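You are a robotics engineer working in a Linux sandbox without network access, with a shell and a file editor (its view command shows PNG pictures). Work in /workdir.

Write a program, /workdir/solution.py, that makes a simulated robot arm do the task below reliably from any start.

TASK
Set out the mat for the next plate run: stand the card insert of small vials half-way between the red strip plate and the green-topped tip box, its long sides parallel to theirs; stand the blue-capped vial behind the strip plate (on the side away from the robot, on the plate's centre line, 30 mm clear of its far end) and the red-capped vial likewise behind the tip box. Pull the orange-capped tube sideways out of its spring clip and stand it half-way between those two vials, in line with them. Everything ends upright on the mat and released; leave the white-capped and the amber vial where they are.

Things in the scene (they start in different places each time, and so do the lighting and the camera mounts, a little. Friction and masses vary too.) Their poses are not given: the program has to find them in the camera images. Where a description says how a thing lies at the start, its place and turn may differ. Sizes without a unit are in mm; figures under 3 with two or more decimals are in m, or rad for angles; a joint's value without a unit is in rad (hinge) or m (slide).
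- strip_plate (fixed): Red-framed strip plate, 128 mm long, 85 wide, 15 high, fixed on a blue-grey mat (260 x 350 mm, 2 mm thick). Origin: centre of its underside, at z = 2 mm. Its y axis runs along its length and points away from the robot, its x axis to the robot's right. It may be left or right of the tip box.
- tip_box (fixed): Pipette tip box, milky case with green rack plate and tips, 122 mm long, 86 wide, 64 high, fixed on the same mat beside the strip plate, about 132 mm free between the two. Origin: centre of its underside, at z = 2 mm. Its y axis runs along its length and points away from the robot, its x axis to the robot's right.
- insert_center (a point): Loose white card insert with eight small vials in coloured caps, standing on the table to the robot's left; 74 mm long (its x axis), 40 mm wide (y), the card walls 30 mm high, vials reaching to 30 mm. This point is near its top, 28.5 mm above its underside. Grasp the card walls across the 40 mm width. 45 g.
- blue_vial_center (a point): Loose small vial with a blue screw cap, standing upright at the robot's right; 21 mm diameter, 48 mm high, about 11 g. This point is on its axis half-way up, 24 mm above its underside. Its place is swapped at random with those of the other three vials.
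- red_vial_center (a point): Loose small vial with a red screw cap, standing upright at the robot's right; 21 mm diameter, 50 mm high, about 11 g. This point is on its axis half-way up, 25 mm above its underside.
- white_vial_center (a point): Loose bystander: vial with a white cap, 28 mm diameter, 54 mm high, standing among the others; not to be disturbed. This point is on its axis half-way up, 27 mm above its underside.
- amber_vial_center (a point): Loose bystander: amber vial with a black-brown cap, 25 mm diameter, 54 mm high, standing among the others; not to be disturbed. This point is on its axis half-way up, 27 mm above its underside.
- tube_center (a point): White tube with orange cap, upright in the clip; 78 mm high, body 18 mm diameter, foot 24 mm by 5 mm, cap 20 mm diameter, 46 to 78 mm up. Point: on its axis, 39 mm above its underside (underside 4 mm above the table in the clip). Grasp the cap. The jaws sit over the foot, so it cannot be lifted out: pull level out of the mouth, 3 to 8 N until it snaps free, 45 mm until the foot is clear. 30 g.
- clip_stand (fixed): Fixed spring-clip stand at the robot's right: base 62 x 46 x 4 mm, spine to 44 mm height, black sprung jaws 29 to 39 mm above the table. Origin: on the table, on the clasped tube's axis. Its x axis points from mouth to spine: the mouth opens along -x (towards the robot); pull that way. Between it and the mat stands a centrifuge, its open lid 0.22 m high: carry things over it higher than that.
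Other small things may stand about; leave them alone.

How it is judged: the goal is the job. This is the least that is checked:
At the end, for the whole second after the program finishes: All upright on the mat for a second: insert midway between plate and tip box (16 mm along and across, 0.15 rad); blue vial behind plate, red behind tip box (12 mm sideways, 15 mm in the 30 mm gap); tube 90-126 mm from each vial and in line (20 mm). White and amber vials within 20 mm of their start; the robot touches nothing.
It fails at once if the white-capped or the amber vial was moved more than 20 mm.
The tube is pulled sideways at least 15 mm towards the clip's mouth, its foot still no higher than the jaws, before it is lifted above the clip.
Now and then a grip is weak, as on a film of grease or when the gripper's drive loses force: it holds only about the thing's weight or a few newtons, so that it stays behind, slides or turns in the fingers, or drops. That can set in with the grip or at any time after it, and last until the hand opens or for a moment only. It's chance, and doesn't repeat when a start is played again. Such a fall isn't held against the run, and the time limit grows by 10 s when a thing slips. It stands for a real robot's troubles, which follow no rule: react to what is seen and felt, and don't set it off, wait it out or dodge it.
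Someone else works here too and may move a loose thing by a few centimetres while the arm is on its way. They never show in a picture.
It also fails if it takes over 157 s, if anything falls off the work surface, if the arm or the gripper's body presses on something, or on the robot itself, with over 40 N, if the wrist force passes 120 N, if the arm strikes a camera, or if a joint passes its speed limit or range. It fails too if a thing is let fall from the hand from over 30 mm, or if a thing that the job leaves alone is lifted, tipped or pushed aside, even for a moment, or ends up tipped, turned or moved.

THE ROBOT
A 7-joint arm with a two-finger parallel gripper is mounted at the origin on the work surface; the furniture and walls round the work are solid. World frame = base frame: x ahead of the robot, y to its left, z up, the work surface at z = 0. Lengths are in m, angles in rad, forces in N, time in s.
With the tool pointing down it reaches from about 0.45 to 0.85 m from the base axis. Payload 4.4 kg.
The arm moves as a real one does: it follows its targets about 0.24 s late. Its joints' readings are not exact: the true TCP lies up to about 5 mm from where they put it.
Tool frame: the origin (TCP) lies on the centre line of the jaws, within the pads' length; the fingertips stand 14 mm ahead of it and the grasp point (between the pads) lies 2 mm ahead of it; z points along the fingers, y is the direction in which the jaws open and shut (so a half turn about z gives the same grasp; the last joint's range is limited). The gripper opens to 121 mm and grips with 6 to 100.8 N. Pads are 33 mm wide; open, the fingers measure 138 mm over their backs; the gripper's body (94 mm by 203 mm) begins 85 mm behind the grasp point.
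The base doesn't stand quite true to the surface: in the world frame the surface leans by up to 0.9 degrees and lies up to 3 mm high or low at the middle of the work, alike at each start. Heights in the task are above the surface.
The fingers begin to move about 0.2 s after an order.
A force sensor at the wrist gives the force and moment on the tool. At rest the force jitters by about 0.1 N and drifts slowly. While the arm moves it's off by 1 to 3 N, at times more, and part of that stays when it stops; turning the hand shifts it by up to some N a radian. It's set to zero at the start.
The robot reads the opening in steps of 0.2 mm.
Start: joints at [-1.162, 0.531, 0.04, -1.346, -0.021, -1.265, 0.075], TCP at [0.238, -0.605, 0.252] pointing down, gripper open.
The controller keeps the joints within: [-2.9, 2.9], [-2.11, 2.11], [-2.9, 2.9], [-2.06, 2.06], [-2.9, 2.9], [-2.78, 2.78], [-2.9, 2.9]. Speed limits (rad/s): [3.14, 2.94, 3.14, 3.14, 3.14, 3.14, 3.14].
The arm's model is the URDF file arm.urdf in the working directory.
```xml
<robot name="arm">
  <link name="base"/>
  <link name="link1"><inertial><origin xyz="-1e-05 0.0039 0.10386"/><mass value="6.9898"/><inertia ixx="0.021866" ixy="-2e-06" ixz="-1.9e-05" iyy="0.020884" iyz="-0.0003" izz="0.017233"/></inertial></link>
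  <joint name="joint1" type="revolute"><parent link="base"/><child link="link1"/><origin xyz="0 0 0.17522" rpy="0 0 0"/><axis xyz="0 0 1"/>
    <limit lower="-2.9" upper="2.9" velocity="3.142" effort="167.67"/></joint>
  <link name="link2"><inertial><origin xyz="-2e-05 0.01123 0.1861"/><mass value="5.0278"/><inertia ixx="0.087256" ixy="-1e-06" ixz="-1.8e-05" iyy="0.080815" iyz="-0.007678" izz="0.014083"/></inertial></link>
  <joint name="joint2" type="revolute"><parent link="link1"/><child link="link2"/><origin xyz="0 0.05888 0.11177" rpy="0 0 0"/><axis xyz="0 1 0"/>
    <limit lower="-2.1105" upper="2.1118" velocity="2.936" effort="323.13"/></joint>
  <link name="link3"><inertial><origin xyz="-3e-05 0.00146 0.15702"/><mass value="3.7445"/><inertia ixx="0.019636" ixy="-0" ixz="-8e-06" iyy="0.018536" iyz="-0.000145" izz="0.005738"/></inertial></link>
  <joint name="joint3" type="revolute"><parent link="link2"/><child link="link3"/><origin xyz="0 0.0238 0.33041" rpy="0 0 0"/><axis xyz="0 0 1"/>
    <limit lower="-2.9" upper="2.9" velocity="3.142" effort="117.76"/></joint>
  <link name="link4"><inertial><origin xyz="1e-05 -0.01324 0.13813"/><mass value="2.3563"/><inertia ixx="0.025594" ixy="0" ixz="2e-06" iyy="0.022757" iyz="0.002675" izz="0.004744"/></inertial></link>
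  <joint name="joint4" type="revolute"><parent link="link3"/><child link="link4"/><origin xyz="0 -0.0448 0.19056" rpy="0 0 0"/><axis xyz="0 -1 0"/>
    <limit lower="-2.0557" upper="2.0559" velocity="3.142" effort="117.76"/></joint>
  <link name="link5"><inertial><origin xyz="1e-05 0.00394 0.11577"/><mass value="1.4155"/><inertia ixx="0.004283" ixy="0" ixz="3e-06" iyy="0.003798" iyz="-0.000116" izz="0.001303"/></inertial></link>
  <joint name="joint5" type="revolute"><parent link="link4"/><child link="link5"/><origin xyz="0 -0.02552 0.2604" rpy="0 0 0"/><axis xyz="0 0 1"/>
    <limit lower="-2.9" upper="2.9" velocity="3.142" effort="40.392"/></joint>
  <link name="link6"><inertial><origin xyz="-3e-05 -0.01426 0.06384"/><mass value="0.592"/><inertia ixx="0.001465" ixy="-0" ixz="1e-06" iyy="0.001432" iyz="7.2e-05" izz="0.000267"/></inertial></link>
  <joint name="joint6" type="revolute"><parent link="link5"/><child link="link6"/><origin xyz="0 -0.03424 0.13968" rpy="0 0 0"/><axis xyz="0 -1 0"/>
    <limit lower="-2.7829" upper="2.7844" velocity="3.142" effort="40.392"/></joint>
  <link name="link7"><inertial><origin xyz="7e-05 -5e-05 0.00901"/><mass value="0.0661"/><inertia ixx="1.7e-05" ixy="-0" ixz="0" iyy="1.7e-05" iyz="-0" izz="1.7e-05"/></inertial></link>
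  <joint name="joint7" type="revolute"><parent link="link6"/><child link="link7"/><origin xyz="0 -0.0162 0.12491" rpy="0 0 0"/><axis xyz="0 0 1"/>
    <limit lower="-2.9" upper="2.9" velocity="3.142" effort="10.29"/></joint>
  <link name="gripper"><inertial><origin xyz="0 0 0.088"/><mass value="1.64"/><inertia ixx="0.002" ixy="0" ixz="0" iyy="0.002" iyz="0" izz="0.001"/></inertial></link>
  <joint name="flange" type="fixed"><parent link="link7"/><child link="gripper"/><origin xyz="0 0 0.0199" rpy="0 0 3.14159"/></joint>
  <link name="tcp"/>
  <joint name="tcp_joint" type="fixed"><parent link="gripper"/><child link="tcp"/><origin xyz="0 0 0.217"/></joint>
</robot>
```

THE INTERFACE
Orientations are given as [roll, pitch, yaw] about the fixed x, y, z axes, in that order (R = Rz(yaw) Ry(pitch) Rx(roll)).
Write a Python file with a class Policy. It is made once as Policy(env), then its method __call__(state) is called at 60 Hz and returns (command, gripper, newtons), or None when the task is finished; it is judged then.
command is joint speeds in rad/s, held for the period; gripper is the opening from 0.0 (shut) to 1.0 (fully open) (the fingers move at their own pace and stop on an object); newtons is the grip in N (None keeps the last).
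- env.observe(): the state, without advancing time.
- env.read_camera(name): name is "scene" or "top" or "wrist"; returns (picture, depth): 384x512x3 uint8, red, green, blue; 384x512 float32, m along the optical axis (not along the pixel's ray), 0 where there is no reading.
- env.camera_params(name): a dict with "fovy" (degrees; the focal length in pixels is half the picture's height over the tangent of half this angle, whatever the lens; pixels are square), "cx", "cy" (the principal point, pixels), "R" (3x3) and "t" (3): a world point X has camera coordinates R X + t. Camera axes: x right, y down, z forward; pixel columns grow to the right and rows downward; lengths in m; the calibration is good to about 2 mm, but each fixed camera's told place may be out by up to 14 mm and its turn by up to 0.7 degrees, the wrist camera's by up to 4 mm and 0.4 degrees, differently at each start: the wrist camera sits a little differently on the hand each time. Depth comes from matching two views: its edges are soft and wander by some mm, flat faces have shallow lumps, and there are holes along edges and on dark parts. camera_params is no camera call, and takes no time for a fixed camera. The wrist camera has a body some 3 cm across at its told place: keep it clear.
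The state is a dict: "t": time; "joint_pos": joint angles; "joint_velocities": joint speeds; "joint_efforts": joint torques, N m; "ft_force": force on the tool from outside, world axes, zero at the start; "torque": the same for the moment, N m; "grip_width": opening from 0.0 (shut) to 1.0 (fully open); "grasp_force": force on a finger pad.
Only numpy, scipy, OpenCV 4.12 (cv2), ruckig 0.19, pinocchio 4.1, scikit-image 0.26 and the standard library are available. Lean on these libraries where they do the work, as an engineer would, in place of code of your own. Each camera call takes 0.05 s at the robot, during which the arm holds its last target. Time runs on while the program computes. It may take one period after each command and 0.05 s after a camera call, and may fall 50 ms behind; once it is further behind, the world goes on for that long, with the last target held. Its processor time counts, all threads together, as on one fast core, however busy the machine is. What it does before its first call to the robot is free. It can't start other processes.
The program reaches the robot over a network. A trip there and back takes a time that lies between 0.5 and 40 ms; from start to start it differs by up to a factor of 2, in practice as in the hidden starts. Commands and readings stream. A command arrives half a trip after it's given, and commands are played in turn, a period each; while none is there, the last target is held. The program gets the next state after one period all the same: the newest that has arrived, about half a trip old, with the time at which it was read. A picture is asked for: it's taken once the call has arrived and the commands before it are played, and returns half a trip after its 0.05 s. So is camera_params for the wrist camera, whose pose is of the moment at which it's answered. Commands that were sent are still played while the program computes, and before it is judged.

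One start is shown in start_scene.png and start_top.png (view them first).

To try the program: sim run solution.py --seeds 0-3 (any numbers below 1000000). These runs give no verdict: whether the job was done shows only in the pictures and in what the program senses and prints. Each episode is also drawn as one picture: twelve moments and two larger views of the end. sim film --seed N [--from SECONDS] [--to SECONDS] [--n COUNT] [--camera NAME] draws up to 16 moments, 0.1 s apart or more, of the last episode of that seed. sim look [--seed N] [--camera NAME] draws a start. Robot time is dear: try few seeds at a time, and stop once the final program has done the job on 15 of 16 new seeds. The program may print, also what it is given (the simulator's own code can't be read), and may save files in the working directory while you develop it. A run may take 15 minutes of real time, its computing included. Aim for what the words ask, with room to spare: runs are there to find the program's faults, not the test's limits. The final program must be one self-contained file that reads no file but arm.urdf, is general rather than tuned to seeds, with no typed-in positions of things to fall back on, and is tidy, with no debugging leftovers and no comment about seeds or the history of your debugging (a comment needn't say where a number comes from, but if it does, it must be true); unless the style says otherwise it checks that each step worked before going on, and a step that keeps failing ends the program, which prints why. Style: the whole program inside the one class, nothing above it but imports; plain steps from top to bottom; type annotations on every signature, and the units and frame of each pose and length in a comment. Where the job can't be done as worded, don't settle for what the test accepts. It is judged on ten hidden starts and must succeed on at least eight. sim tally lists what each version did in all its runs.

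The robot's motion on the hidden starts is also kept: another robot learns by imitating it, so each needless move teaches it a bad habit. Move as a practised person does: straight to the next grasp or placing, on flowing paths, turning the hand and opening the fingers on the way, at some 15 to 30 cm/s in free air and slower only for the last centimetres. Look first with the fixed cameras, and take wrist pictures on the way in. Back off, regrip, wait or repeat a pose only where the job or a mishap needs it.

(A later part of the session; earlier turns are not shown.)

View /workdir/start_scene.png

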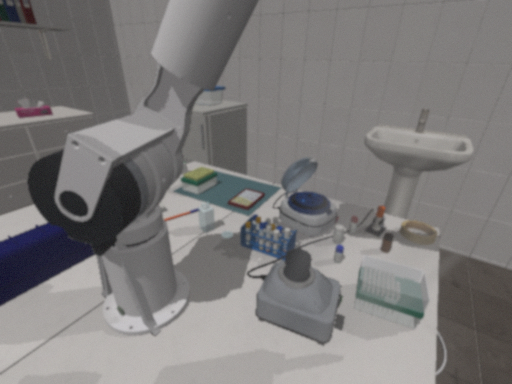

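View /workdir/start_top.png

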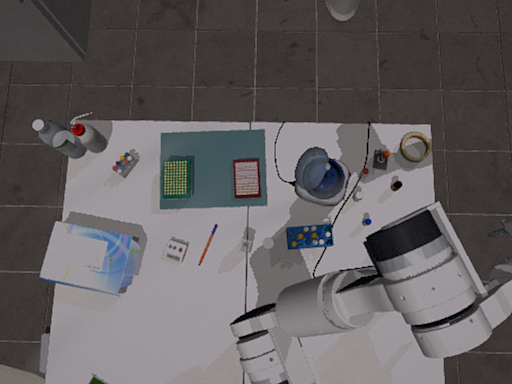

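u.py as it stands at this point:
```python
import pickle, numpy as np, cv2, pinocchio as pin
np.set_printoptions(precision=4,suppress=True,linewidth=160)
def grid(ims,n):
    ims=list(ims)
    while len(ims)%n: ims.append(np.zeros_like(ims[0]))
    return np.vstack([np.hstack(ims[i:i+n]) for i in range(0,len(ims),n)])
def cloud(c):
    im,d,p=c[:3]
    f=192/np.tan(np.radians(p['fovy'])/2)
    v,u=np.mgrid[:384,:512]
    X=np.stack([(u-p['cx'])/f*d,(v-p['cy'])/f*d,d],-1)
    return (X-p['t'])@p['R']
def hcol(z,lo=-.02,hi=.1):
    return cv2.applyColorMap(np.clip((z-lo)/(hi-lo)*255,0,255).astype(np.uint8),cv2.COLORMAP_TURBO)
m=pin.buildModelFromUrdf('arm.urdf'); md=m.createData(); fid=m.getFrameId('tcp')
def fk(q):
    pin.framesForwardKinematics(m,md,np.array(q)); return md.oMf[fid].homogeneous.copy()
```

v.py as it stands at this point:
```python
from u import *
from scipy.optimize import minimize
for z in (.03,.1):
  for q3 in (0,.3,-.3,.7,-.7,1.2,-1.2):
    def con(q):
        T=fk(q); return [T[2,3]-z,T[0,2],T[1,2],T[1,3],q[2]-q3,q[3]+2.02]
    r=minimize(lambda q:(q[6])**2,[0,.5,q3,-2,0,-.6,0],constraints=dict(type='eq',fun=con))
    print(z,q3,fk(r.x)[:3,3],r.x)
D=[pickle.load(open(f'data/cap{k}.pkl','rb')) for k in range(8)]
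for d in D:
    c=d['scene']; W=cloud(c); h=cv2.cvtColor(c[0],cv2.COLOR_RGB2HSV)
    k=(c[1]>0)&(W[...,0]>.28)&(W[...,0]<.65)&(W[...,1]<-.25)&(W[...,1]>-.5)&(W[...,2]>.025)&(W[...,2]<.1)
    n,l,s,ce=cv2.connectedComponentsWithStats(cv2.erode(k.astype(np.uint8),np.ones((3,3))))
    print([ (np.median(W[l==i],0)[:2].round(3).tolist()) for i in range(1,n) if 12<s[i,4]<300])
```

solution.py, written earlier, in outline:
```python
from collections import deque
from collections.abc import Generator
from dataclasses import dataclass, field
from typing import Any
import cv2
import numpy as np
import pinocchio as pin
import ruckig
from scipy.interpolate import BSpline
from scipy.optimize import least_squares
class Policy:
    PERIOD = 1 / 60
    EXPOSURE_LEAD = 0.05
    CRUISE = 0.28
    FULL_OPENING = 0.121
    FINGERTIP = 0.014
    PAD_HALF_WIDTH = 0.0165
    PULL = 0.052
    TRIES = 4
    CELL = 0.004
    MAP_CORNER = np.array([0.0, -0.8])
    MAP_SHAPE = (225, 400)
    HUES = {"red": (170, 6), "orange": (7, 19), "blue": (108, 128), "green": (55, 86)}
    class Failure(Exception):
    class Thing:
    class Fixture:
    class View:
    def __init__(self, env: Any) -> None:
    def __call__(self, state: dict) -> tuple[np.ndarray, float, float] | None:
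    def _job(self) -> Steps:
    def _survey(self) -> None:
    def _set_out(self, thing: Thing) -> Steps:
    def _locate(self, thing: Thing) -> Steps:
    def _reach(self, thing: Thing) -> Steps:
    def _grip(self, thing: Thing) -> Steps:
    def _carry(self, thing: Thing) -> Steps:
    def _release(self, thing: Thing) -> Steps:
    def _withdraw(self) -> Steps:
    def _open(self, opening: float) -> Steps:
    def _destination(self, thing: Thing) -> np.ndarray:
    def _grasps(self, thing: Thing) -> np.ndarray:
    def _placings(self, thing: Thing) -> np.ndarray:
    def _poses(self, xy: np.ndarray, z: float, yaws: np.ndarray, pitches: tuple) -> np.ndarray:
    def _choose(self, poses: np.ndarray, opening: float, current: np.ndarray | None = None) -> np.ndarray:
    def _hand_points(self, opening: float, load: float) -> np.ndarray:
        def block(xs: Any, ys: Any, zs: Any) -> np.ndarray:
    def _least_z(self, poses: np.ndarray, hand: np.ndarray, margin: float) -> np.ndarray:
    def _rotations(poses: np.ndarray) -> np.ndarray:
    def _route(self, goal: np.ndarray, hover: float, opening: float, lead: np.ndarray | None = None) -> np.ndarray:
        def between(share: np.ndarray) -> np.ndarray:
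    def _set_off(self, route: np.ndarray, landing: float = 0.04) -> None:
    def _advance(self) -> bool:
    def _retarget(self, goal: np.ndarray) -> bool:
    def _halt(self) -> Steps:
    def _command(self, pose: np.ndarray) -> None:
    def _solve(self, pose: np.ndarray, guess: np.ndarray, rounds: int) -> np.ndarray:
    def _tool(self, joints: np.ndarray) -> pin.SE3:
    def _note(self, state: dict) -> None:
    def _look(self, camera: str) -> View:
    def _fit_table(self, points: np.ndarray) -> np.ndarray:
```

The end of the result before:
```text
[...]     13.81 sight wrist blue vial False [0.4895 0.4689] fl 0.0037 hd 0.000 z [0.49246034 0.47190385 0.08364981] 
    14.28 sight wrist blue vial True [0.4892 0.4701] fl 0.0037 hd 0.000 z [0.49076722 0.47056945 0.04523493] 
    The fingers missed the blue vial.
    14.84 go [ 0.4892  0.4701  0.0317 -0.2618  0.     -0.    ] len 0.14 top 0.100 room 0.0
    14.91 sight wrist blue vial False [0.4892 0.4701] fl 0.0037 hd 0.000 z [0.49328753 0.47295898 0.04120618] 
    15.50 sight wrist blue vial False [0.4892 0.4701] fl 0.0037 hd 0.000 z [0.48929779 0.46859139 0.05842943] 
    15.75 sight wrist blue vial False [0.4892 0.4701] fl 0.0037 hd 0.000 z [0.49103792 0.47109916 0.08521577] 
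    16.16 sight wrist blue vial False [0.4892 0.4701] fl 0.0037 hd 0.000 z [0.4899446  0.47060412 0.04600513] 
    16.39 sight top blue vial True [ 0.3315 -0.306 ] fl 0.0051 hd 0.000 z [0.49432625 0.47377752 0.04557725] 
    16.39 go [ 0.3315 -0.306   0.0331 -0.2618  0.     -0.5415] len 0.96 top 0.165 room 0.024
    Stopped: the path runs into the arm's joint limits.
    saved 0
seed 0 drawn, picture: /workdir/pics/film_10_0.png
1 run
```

```bash
cd /workdir; cat > rp.py <<'E'
from u import *
import solution, time
from collections import deque
class Env:
    def read_camera(s,n): return s.r
    def observe(s): return s.st
def load(k):
    log,views,H,mount,cams=pickle.load(open(f'runs/r{k}.pkl','rb'))
    p=solution.Policy(Env()); p.cameras=cams; p.mount=pin.SE3(mount)
    def view(i):
        t,c,r,hist,w,held,hang=views[i]; p.env.r=r; p.history=deque(hist[:-1],maxlen=30); p.env.st=dict(t=t,joint_pos=hist[-1,1:],grip_width=w/.121)
        p.held={x.name:x for x in (p.blue,p.red,p.tube,p.insert)}.get(held); p.hang=hang
        return p._look(c)
    return p,view,log,views,H
def show(v):
    h=hcol(v.height,-.01,.09); h[~v.seen]=0
    return [cv2.cvtColor(v.hsv,cv2.COLOR_HSV2BGR),h]
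E
cat > v.py <<'E'
from rp import *
p,view,log,views,H=load(0)
ims=[]
for i in (1,4,7,8,9,10,11,12):
    t=time.process_time(); v=view(i); print(i,views[i][:2],time.process_time()-t); ims+=show(v)
cv2.imwrite('a.png',grid(ims,4))
for st,pose,op,dt,rem in log:
    if 7.3<st['t']<8.7 or 2.7<st['t']<3.6: print(round(st['t'],2),round(rem,4),round(pose[2],4),fk(st['joint_pos'])[2,3].round(4),st['ft_force'].round(1),round(st['grip_width']*121,1),round(st['grasp_force'],1))
E
python3 v.py
```

View /workdir/a.png

```text
1 (0.1083, 'top') 0.07229023199999984
4 (2.0917, 'wrist') 0.04176718999999984
7 (5.8333, 'wrist') 0.028070553000000054
8 (6.2417, 'wrist') 0.029361363999999668
9 (6.6083, 'wrist') 0.030565474999999953
10 (6.9167, 'wrist') 0.02980812300000002
11 (8.5667, 'wrist') 0.03004516300000004
12 (8.625, 'top') 0.040130669999999924
2.71 0.0051 0.0345 0.055 [-0.5  0.7 -1.2] 41.0 0.0
2.73 0.0045 0.0339 0.0535 [ 0.1  0.8 -1.7] 41.0 0.0
2.74 0.0038 0.0332 0.052 [-0.   1.1 -1.6] 41.0 0.0
2.76 0.0032 0.0326 0.0505 [ 0.6  1.3 -1.3] 41.0 0.0
2.77 0.0026 0.032 0.0491 [ 0.3  0.7 -1.7] 41.0 0.0
2.79 0.0019 0.0314 0.0477 [ 0.   0.6 -1.1] 41.0 0.0
2.87 0.0014 0.0308 0.0421 [-0.5 -0.5 -0.3] 41.0 0.0
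2.88 0.0009 0.0304 0.0411 [-0.1 -0.6 -0.5] 41.0 0.0
2.9 0.0005 0.03 0.0401 [ 0.2 -0.3 -0.3] 41.0 0.0
2.92 0.0003 0.0298 0.0392 [ 0.5  0.4 -0.8] 41.0 0.0
2.93 0.0001 0.0296 0.0384 [ 0.   0.7 -0.5] 41.0 0.0
2.95 0.0 0.0296 0.0377 [ 0.1  0.4 -0. ] 41.0 0.0
2.97 0.0 0.0295 0.037 [-0.1  0.5  0.2] 41.0 0.0
2.98 0.0 0.0295 0.0363 [-0.4 -0.1 -0.2] 41.0 0.0
3.0 0.0 0.0295 0.0357 [-0.7 -0.7 -0.3] 41.0 0.0
3.02 0.0 0.0295 0.0352 [-0.8 -0.9  0.1] 41.0 0.0
3.03 0.0 0.0295 0.0347 [ 0.1 -0.3  0. ] 41.0 0.0
3.05 0.0 0.0295 0.0342 [ 0.  -0.2 -0.1] 41.0 0.0
3.07 0.0 0.0295 0.0338 [ 0.1  0.5 -0.4] 41.0 0.0
3.08 0.0 0.0295 0.0334 [ 0.4  0.7 -0.4] 41.0 0.0
3.1 0.0 0.0295 0.0331 [ 0.3  0.8 -0.3] 41.0 0.0
3.12 0.0 0.0295 0.0328 [ 0.2  0.1 -0.7] 41.0 0.0
3.13 0.0 0.0295 0.0325 [-0.3  0.1 -0.6] 41.0 0.0
3.15 0.0 0.0295 0.0322 [-0.  -0.1 -0.9] 41.0 0.0
3.17 0.0 0.0295 0.032 [-0.5  0.  -0.9] 41.0 0.0
3.18 0.0 0.0295 0.0318 [-0.3 -0.2 -0.6] 41.0 0.0
3.2 0.0 0.0295 0.0317 [-0.4 -0.3 -0.3] 41.0 0.0
3.22 0.0 0.0295 0.0315 [-0.2 -0.3  0. ] 41.0 0.0
3.23 0.0 0.0295 0.0314 [-0.2 -0.3 -0.6] 40.4 0.0
3.25 0.0 0.0295 0.0313 [-0.1 -0.2  0.2] 39.2 0.0
3.27 0.0 0.0295 0.0312 [-0.1  0.1  0.2] 37.4 0.0
3.28 0.0 0.0295 0.0311 [-0.4 -0.  -0. ] 35.4 0.0
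3.3 0.0 0.0295 0.031 [-0.3  0.  -0.2] 33.3 0.0
3.32 0.0 0.0295 0.0309 [-0.2 -0.3 -0.1] 30.8 0.0
3.33 0.0 0.0295 0.0309 [-0.3  0.1 -0.2] 28.4 0.0
3.35 0.0 0.0295 0.0308 [-0.4 -0.1  0.2] 25.8 0.0
3.37 0.0 0.0295 0.0308 [-0.5 -0.4  0.1] 23.1 0.0
3.38 0.0 0.0295 0.0307 [-0.4  0.   0.2] 20.5 3.1
3.4 0.0 0.0295 0.0307 [-0.8 -0.5  2.9] 20.0 20.0
3.42 0.0 0.0295 0.0307 [-0.8 -0.1  3.7] 20.0 20.0
3.43 0.0 0.0295 0.0307 [-0.8  0.1  3.6] 20.0 20.0
3.45 0.0 0.0295 0.0307 [-0.7  0.2  3.5] 20.0 20.0
3.47 0.878 0.0295 0.0307 [-1.   0.4  3.4] 20.0 20.0
3.48 0.878 0.0296 0.0307 [-0.9  0.3  3.6] 20.0 20.0
3.5 0.8779 0.0297 0.0307 [-0.8  0.5  3.7] 20.0 20.0
3.52 0.8778 0.0298 0.0307 [-1.1  0.3  3.7] 20.0 20.0
3.53 0.8775 0.0301 0.0307 [-0.9  0.5  4.3] 20.0 20.0
3.55 0.877 0.0305 0.0307 [-0.9  0.2  5. ] 20.0 20.0
3.57 0.8765 0.0311 0.0307 [-1.1  0.2  5.5] 20.0 20.0
3.58 0.8757 0.0319 0.0307 [-1.1  0.2  5.7] 20.0 20.0
7.32 0.0241 0.0587 0.0847 [-0.5  0.9 -0.3] 20.0 19.9
7.33 0.0229 0.0575 0.0828 [-0.6 -0.  -0.7] 20.0 19.9
7.35 0.0218 0.0564 0.0809 [-0.1  0.3  0.5] 20.0 19.9
7.37 0.0208 0.0554 0.0792 [-0.6  0.6 -0.2] 20.0 19.9
7.38 0.0199 0.0545 0.0774 [-1.1  0.4 -0.1] 20.0 19.9
7.4 0.0192 0.0538 0.0757 [-1.3  0.5  0.7] 20.0 19.9
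7.42 0.0185 0.0531 0.074 [-2.2  0.4 -0.2] 20.0 19.9
7.43 0.0178 0.0524 0.0724 [-1.3  0.7 -0.5] 20.0 19.9
7.45 0.0171 0.0517 0.0709 [-1.4  1.  -0.6] 20.0 19.9
7.47 0.0164 0.051 0.0693 [-1.5  0.7 -0.6] 20.0 19.9
7.48 0.0157 0.0503 0.0679 [-1.1  0.6 -0.6] 20.0 19.9
7.5 0.0149 0.0495 0.0665 [-1.3  0.4 -0. ] 20.0 19.9
7.52 0.014 0.0487 0.0651 [-1.   0.2 -0.6] 20.0 19.9
7.53 0.0132 0.0479 0.0638 [-0.9  0.6 -0.7] 20.0 19.9
7.55 0.0125 0.0471 0.0626 [-0.6  0.4 -0.7] 20.0 19.9
7.57 0.0118 0.0464 0.0614 [-1.   0.4 -1. ] 20.0 19.9
7.58 0.0111 0.0458 0.0603 [-0.3  0.  -1. ] 20.0 19.9
7.6 0.0106 0.0452 0.0593 [-1.1  0.2 -1. ] 20.0 19.9
7.62 0.0101 0.0448 0.0583 [-1.2  0.  -0.7] 20.0 19.9
7.63 0.0097 0.0443 0.0573 [-1.5  0.1 -0.6] 20.0 19.9
7.65 0.0093 0.0439 0.0563 [-1.7 -0.4 -0.5] 20.0 19.9
7.67 0.0088 0.0434 0.0554 [-1.7  0.3 -1.2] 20.0 19.9
7.68 0.0083 0.0429 0.0545 [-2.1 -0.  -0.2] 20.0 19.9
7.7 0.0078 0.0424 0.0536 [-1.3  0.4 -0.9] 20.0 19.9
7.72 0.0073 0.0419 0.0528 [-1.1  0.4 -0.7] 20.0 19.9
7.73 0.0068 0.0414 0.052 [-1.4  0.8 -0.3] 20.0 19.9
7.75 0.0064 0.041 0.0512 [-1.7  0.2 -0.2] 20.0 19.9
7.77 0.006 0.0407 0.0505 [-1.3  0.3 -0.3] 20.0 19.9
7.78 0.0057 0.0403 0.0498 [-0.8  0.7 -0.8] 20.0 19.9
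7.8 0.0054 0.04 0.0491 [-0.9  0.6 -0.2] 20.0 19.9
7.82 0.0051 0.0397 0.0484 [-0.9  0.4 -0.5] 20.0 19.9
7.83 0.0047 0.0393 0.0478 [-1.2  0.3  0. ] 20.0 19.9
7.85 0.0044 0.039 0.0471 [-0.7 -0.   0. ] 20.0 19.9
7.87 0.004 0.0387 0.0465 [-0.9  0.   0.2] 20.0 19.9
7.88 0.0038 0.0384 0.046 [-1.2  0.2  0.5] 20.0 19.9
7.9 0.0035 0.0381 0.0454 [-1.2  0.6  0.1] 20.0 19.9
7.92 0.0032 0.0378 0.0449 [-1.2  1.2  0.2] 20.0 19.9
7.93 0.0029 0.0375 0.0444 [-1.   0.9 -0.1] 20.0 19.9
7.95 0.0027 0.0373 0.0439 [-1.5  0.1 -0.1] 20.0 19.9
7.97 0.0025 0.0371 0.0434 [-1.4 -0.2 -0.2] 20.0 19.9
7.98 0.0022 0.0368 0.043 [-1.8 -0.4 -0.3] 20.0 19.9
8.0 0.002 0.0366 0.0425 [-1.7 -0.2 -0.1] 20.0 19.9
8.02 0.0018 0.0364 0.0421 [-1.4 -0.5 -0.1] 20.0 19.9
8.03 0.0016 0.0362 0.0417 [-1.3 -0.3 -0.4] 20.0 19.9
8.05 0.0014 0.036 0.0413 [-1.1  0.5 -0.7] 20.0 19.9
8.07 0.0012 0.0358 0.041 [-1.4  0.5 -0.1] 20.0 19.9
8.08 0.001 0.0356 0.0406 [-0.9  0.4 -0.1] 20.0 19.9
8.1 0.0008 0.0354 0.0403 [-0.9  0.4  0.1] 20.0 19.9
8.12 0.0007 0.0353 0.0399 [-1.4  0.2 -0. ] 20.0 19.9
8.13 0.0005 0.0351 0.0396 [-1.2 -0.2 -0.4] 20.0 19.9
8.15 0.0003 0.035 0.0393 [-1.6 -0.1 -0.2] 20.0 19.9
8.17 0.0002 0.0348 0.039 [-1.7 -0.1 -0.1] 20.0 19.9
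8.18 0.0001 0.0347 0.0387 [-1.2  0.1 -0.1] 20.0 19.9
8.2 0.0 0.0346 0.0384 [-1.5  0.  -0. ] 20.0 19.9
8.22 0.0 0.0346 0.0382 [-1.6  0.1  0.1] 20.0 19.9
8.23 0.0 0.0346 0.0379 [-1.3 -0.1  0.3] 20.0 19.9
8.25 0.0 0.0346 0.0377 [-1.3 -0.6  0.2] 20.0 19.9
8.27 0.0 0.0346 0.0375 [-1.3  0.  -0.2] 20.0 19.9
8.28 0.0 0.0346 0.0373 [-1.3 -0.1 -0.2] 20.0 19.9
8.3 0.0 0.0346 0.037 [-1.1 -0.3 -0.1] 20.0 19.9
8.32 0.0 0.0346 0.0369 [-1.5 -0.1  0.2] 20.0 19.9
8.33 0.0 0.0346 0.0367 [-2.5 -1.1  6.9] 20.0 20.0
8.35 0.0 0.0346 0.0367 [-2.6 -0.8 10.6] 20.0 20.0
8.37 0.0 0.0346 0.0367 [-2.8 -0.6 11.7] 20.0 20.0
8.38 0.0 0.0346 0.0367 [-3.1 -0.3 11.4] 20.0 20.0
8.4 0.0 0.0346 0.0367 [-3.1 -0.8 11.7] 20.0 20.0
8.42 0.0 0.0346 0.0367 [-3.2 -0.7 11.7] 20.0 20.0
8.43 0.0 0.0346 0.0367 [-3.3 -0.9 11.6] 20.0 20.0
8.45 0.0 0.0346 0.0367 [-3.3 -0.7 11.9] 20.0 20.0
8.47 0.0 0.0346 0.0366 [-1.4 -0.1  4. ] 20.7 1.4
8.48 0.0 0.0346 0.0365 [-1.5 -0.3 -0.1] 21.9 0.0
8.5 0.0 0.0346 0.0364 [-0.8  0.2  0.5] 23.5 0.0
8.52 0.4466 0.0346 0.0363 [-1.3  0.   0.2] 25.7 0.0
8.64 0.4466 0.0347 0.0354 [-1.5 -0.6 -0.2] 37.7 0.0
8.66 0.4465 0.0347 0.0353 [-1.4 -0.6 -0.4] 38.1 0.0
8.68 0.4463 0.0349 0.0353 [-1.4 -0.3 -0.3] 38.4 0.0
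8.69 0.4461 0.0352 0.0353 [-1.5 -0.1 -0.1] 38.6 0.0
```

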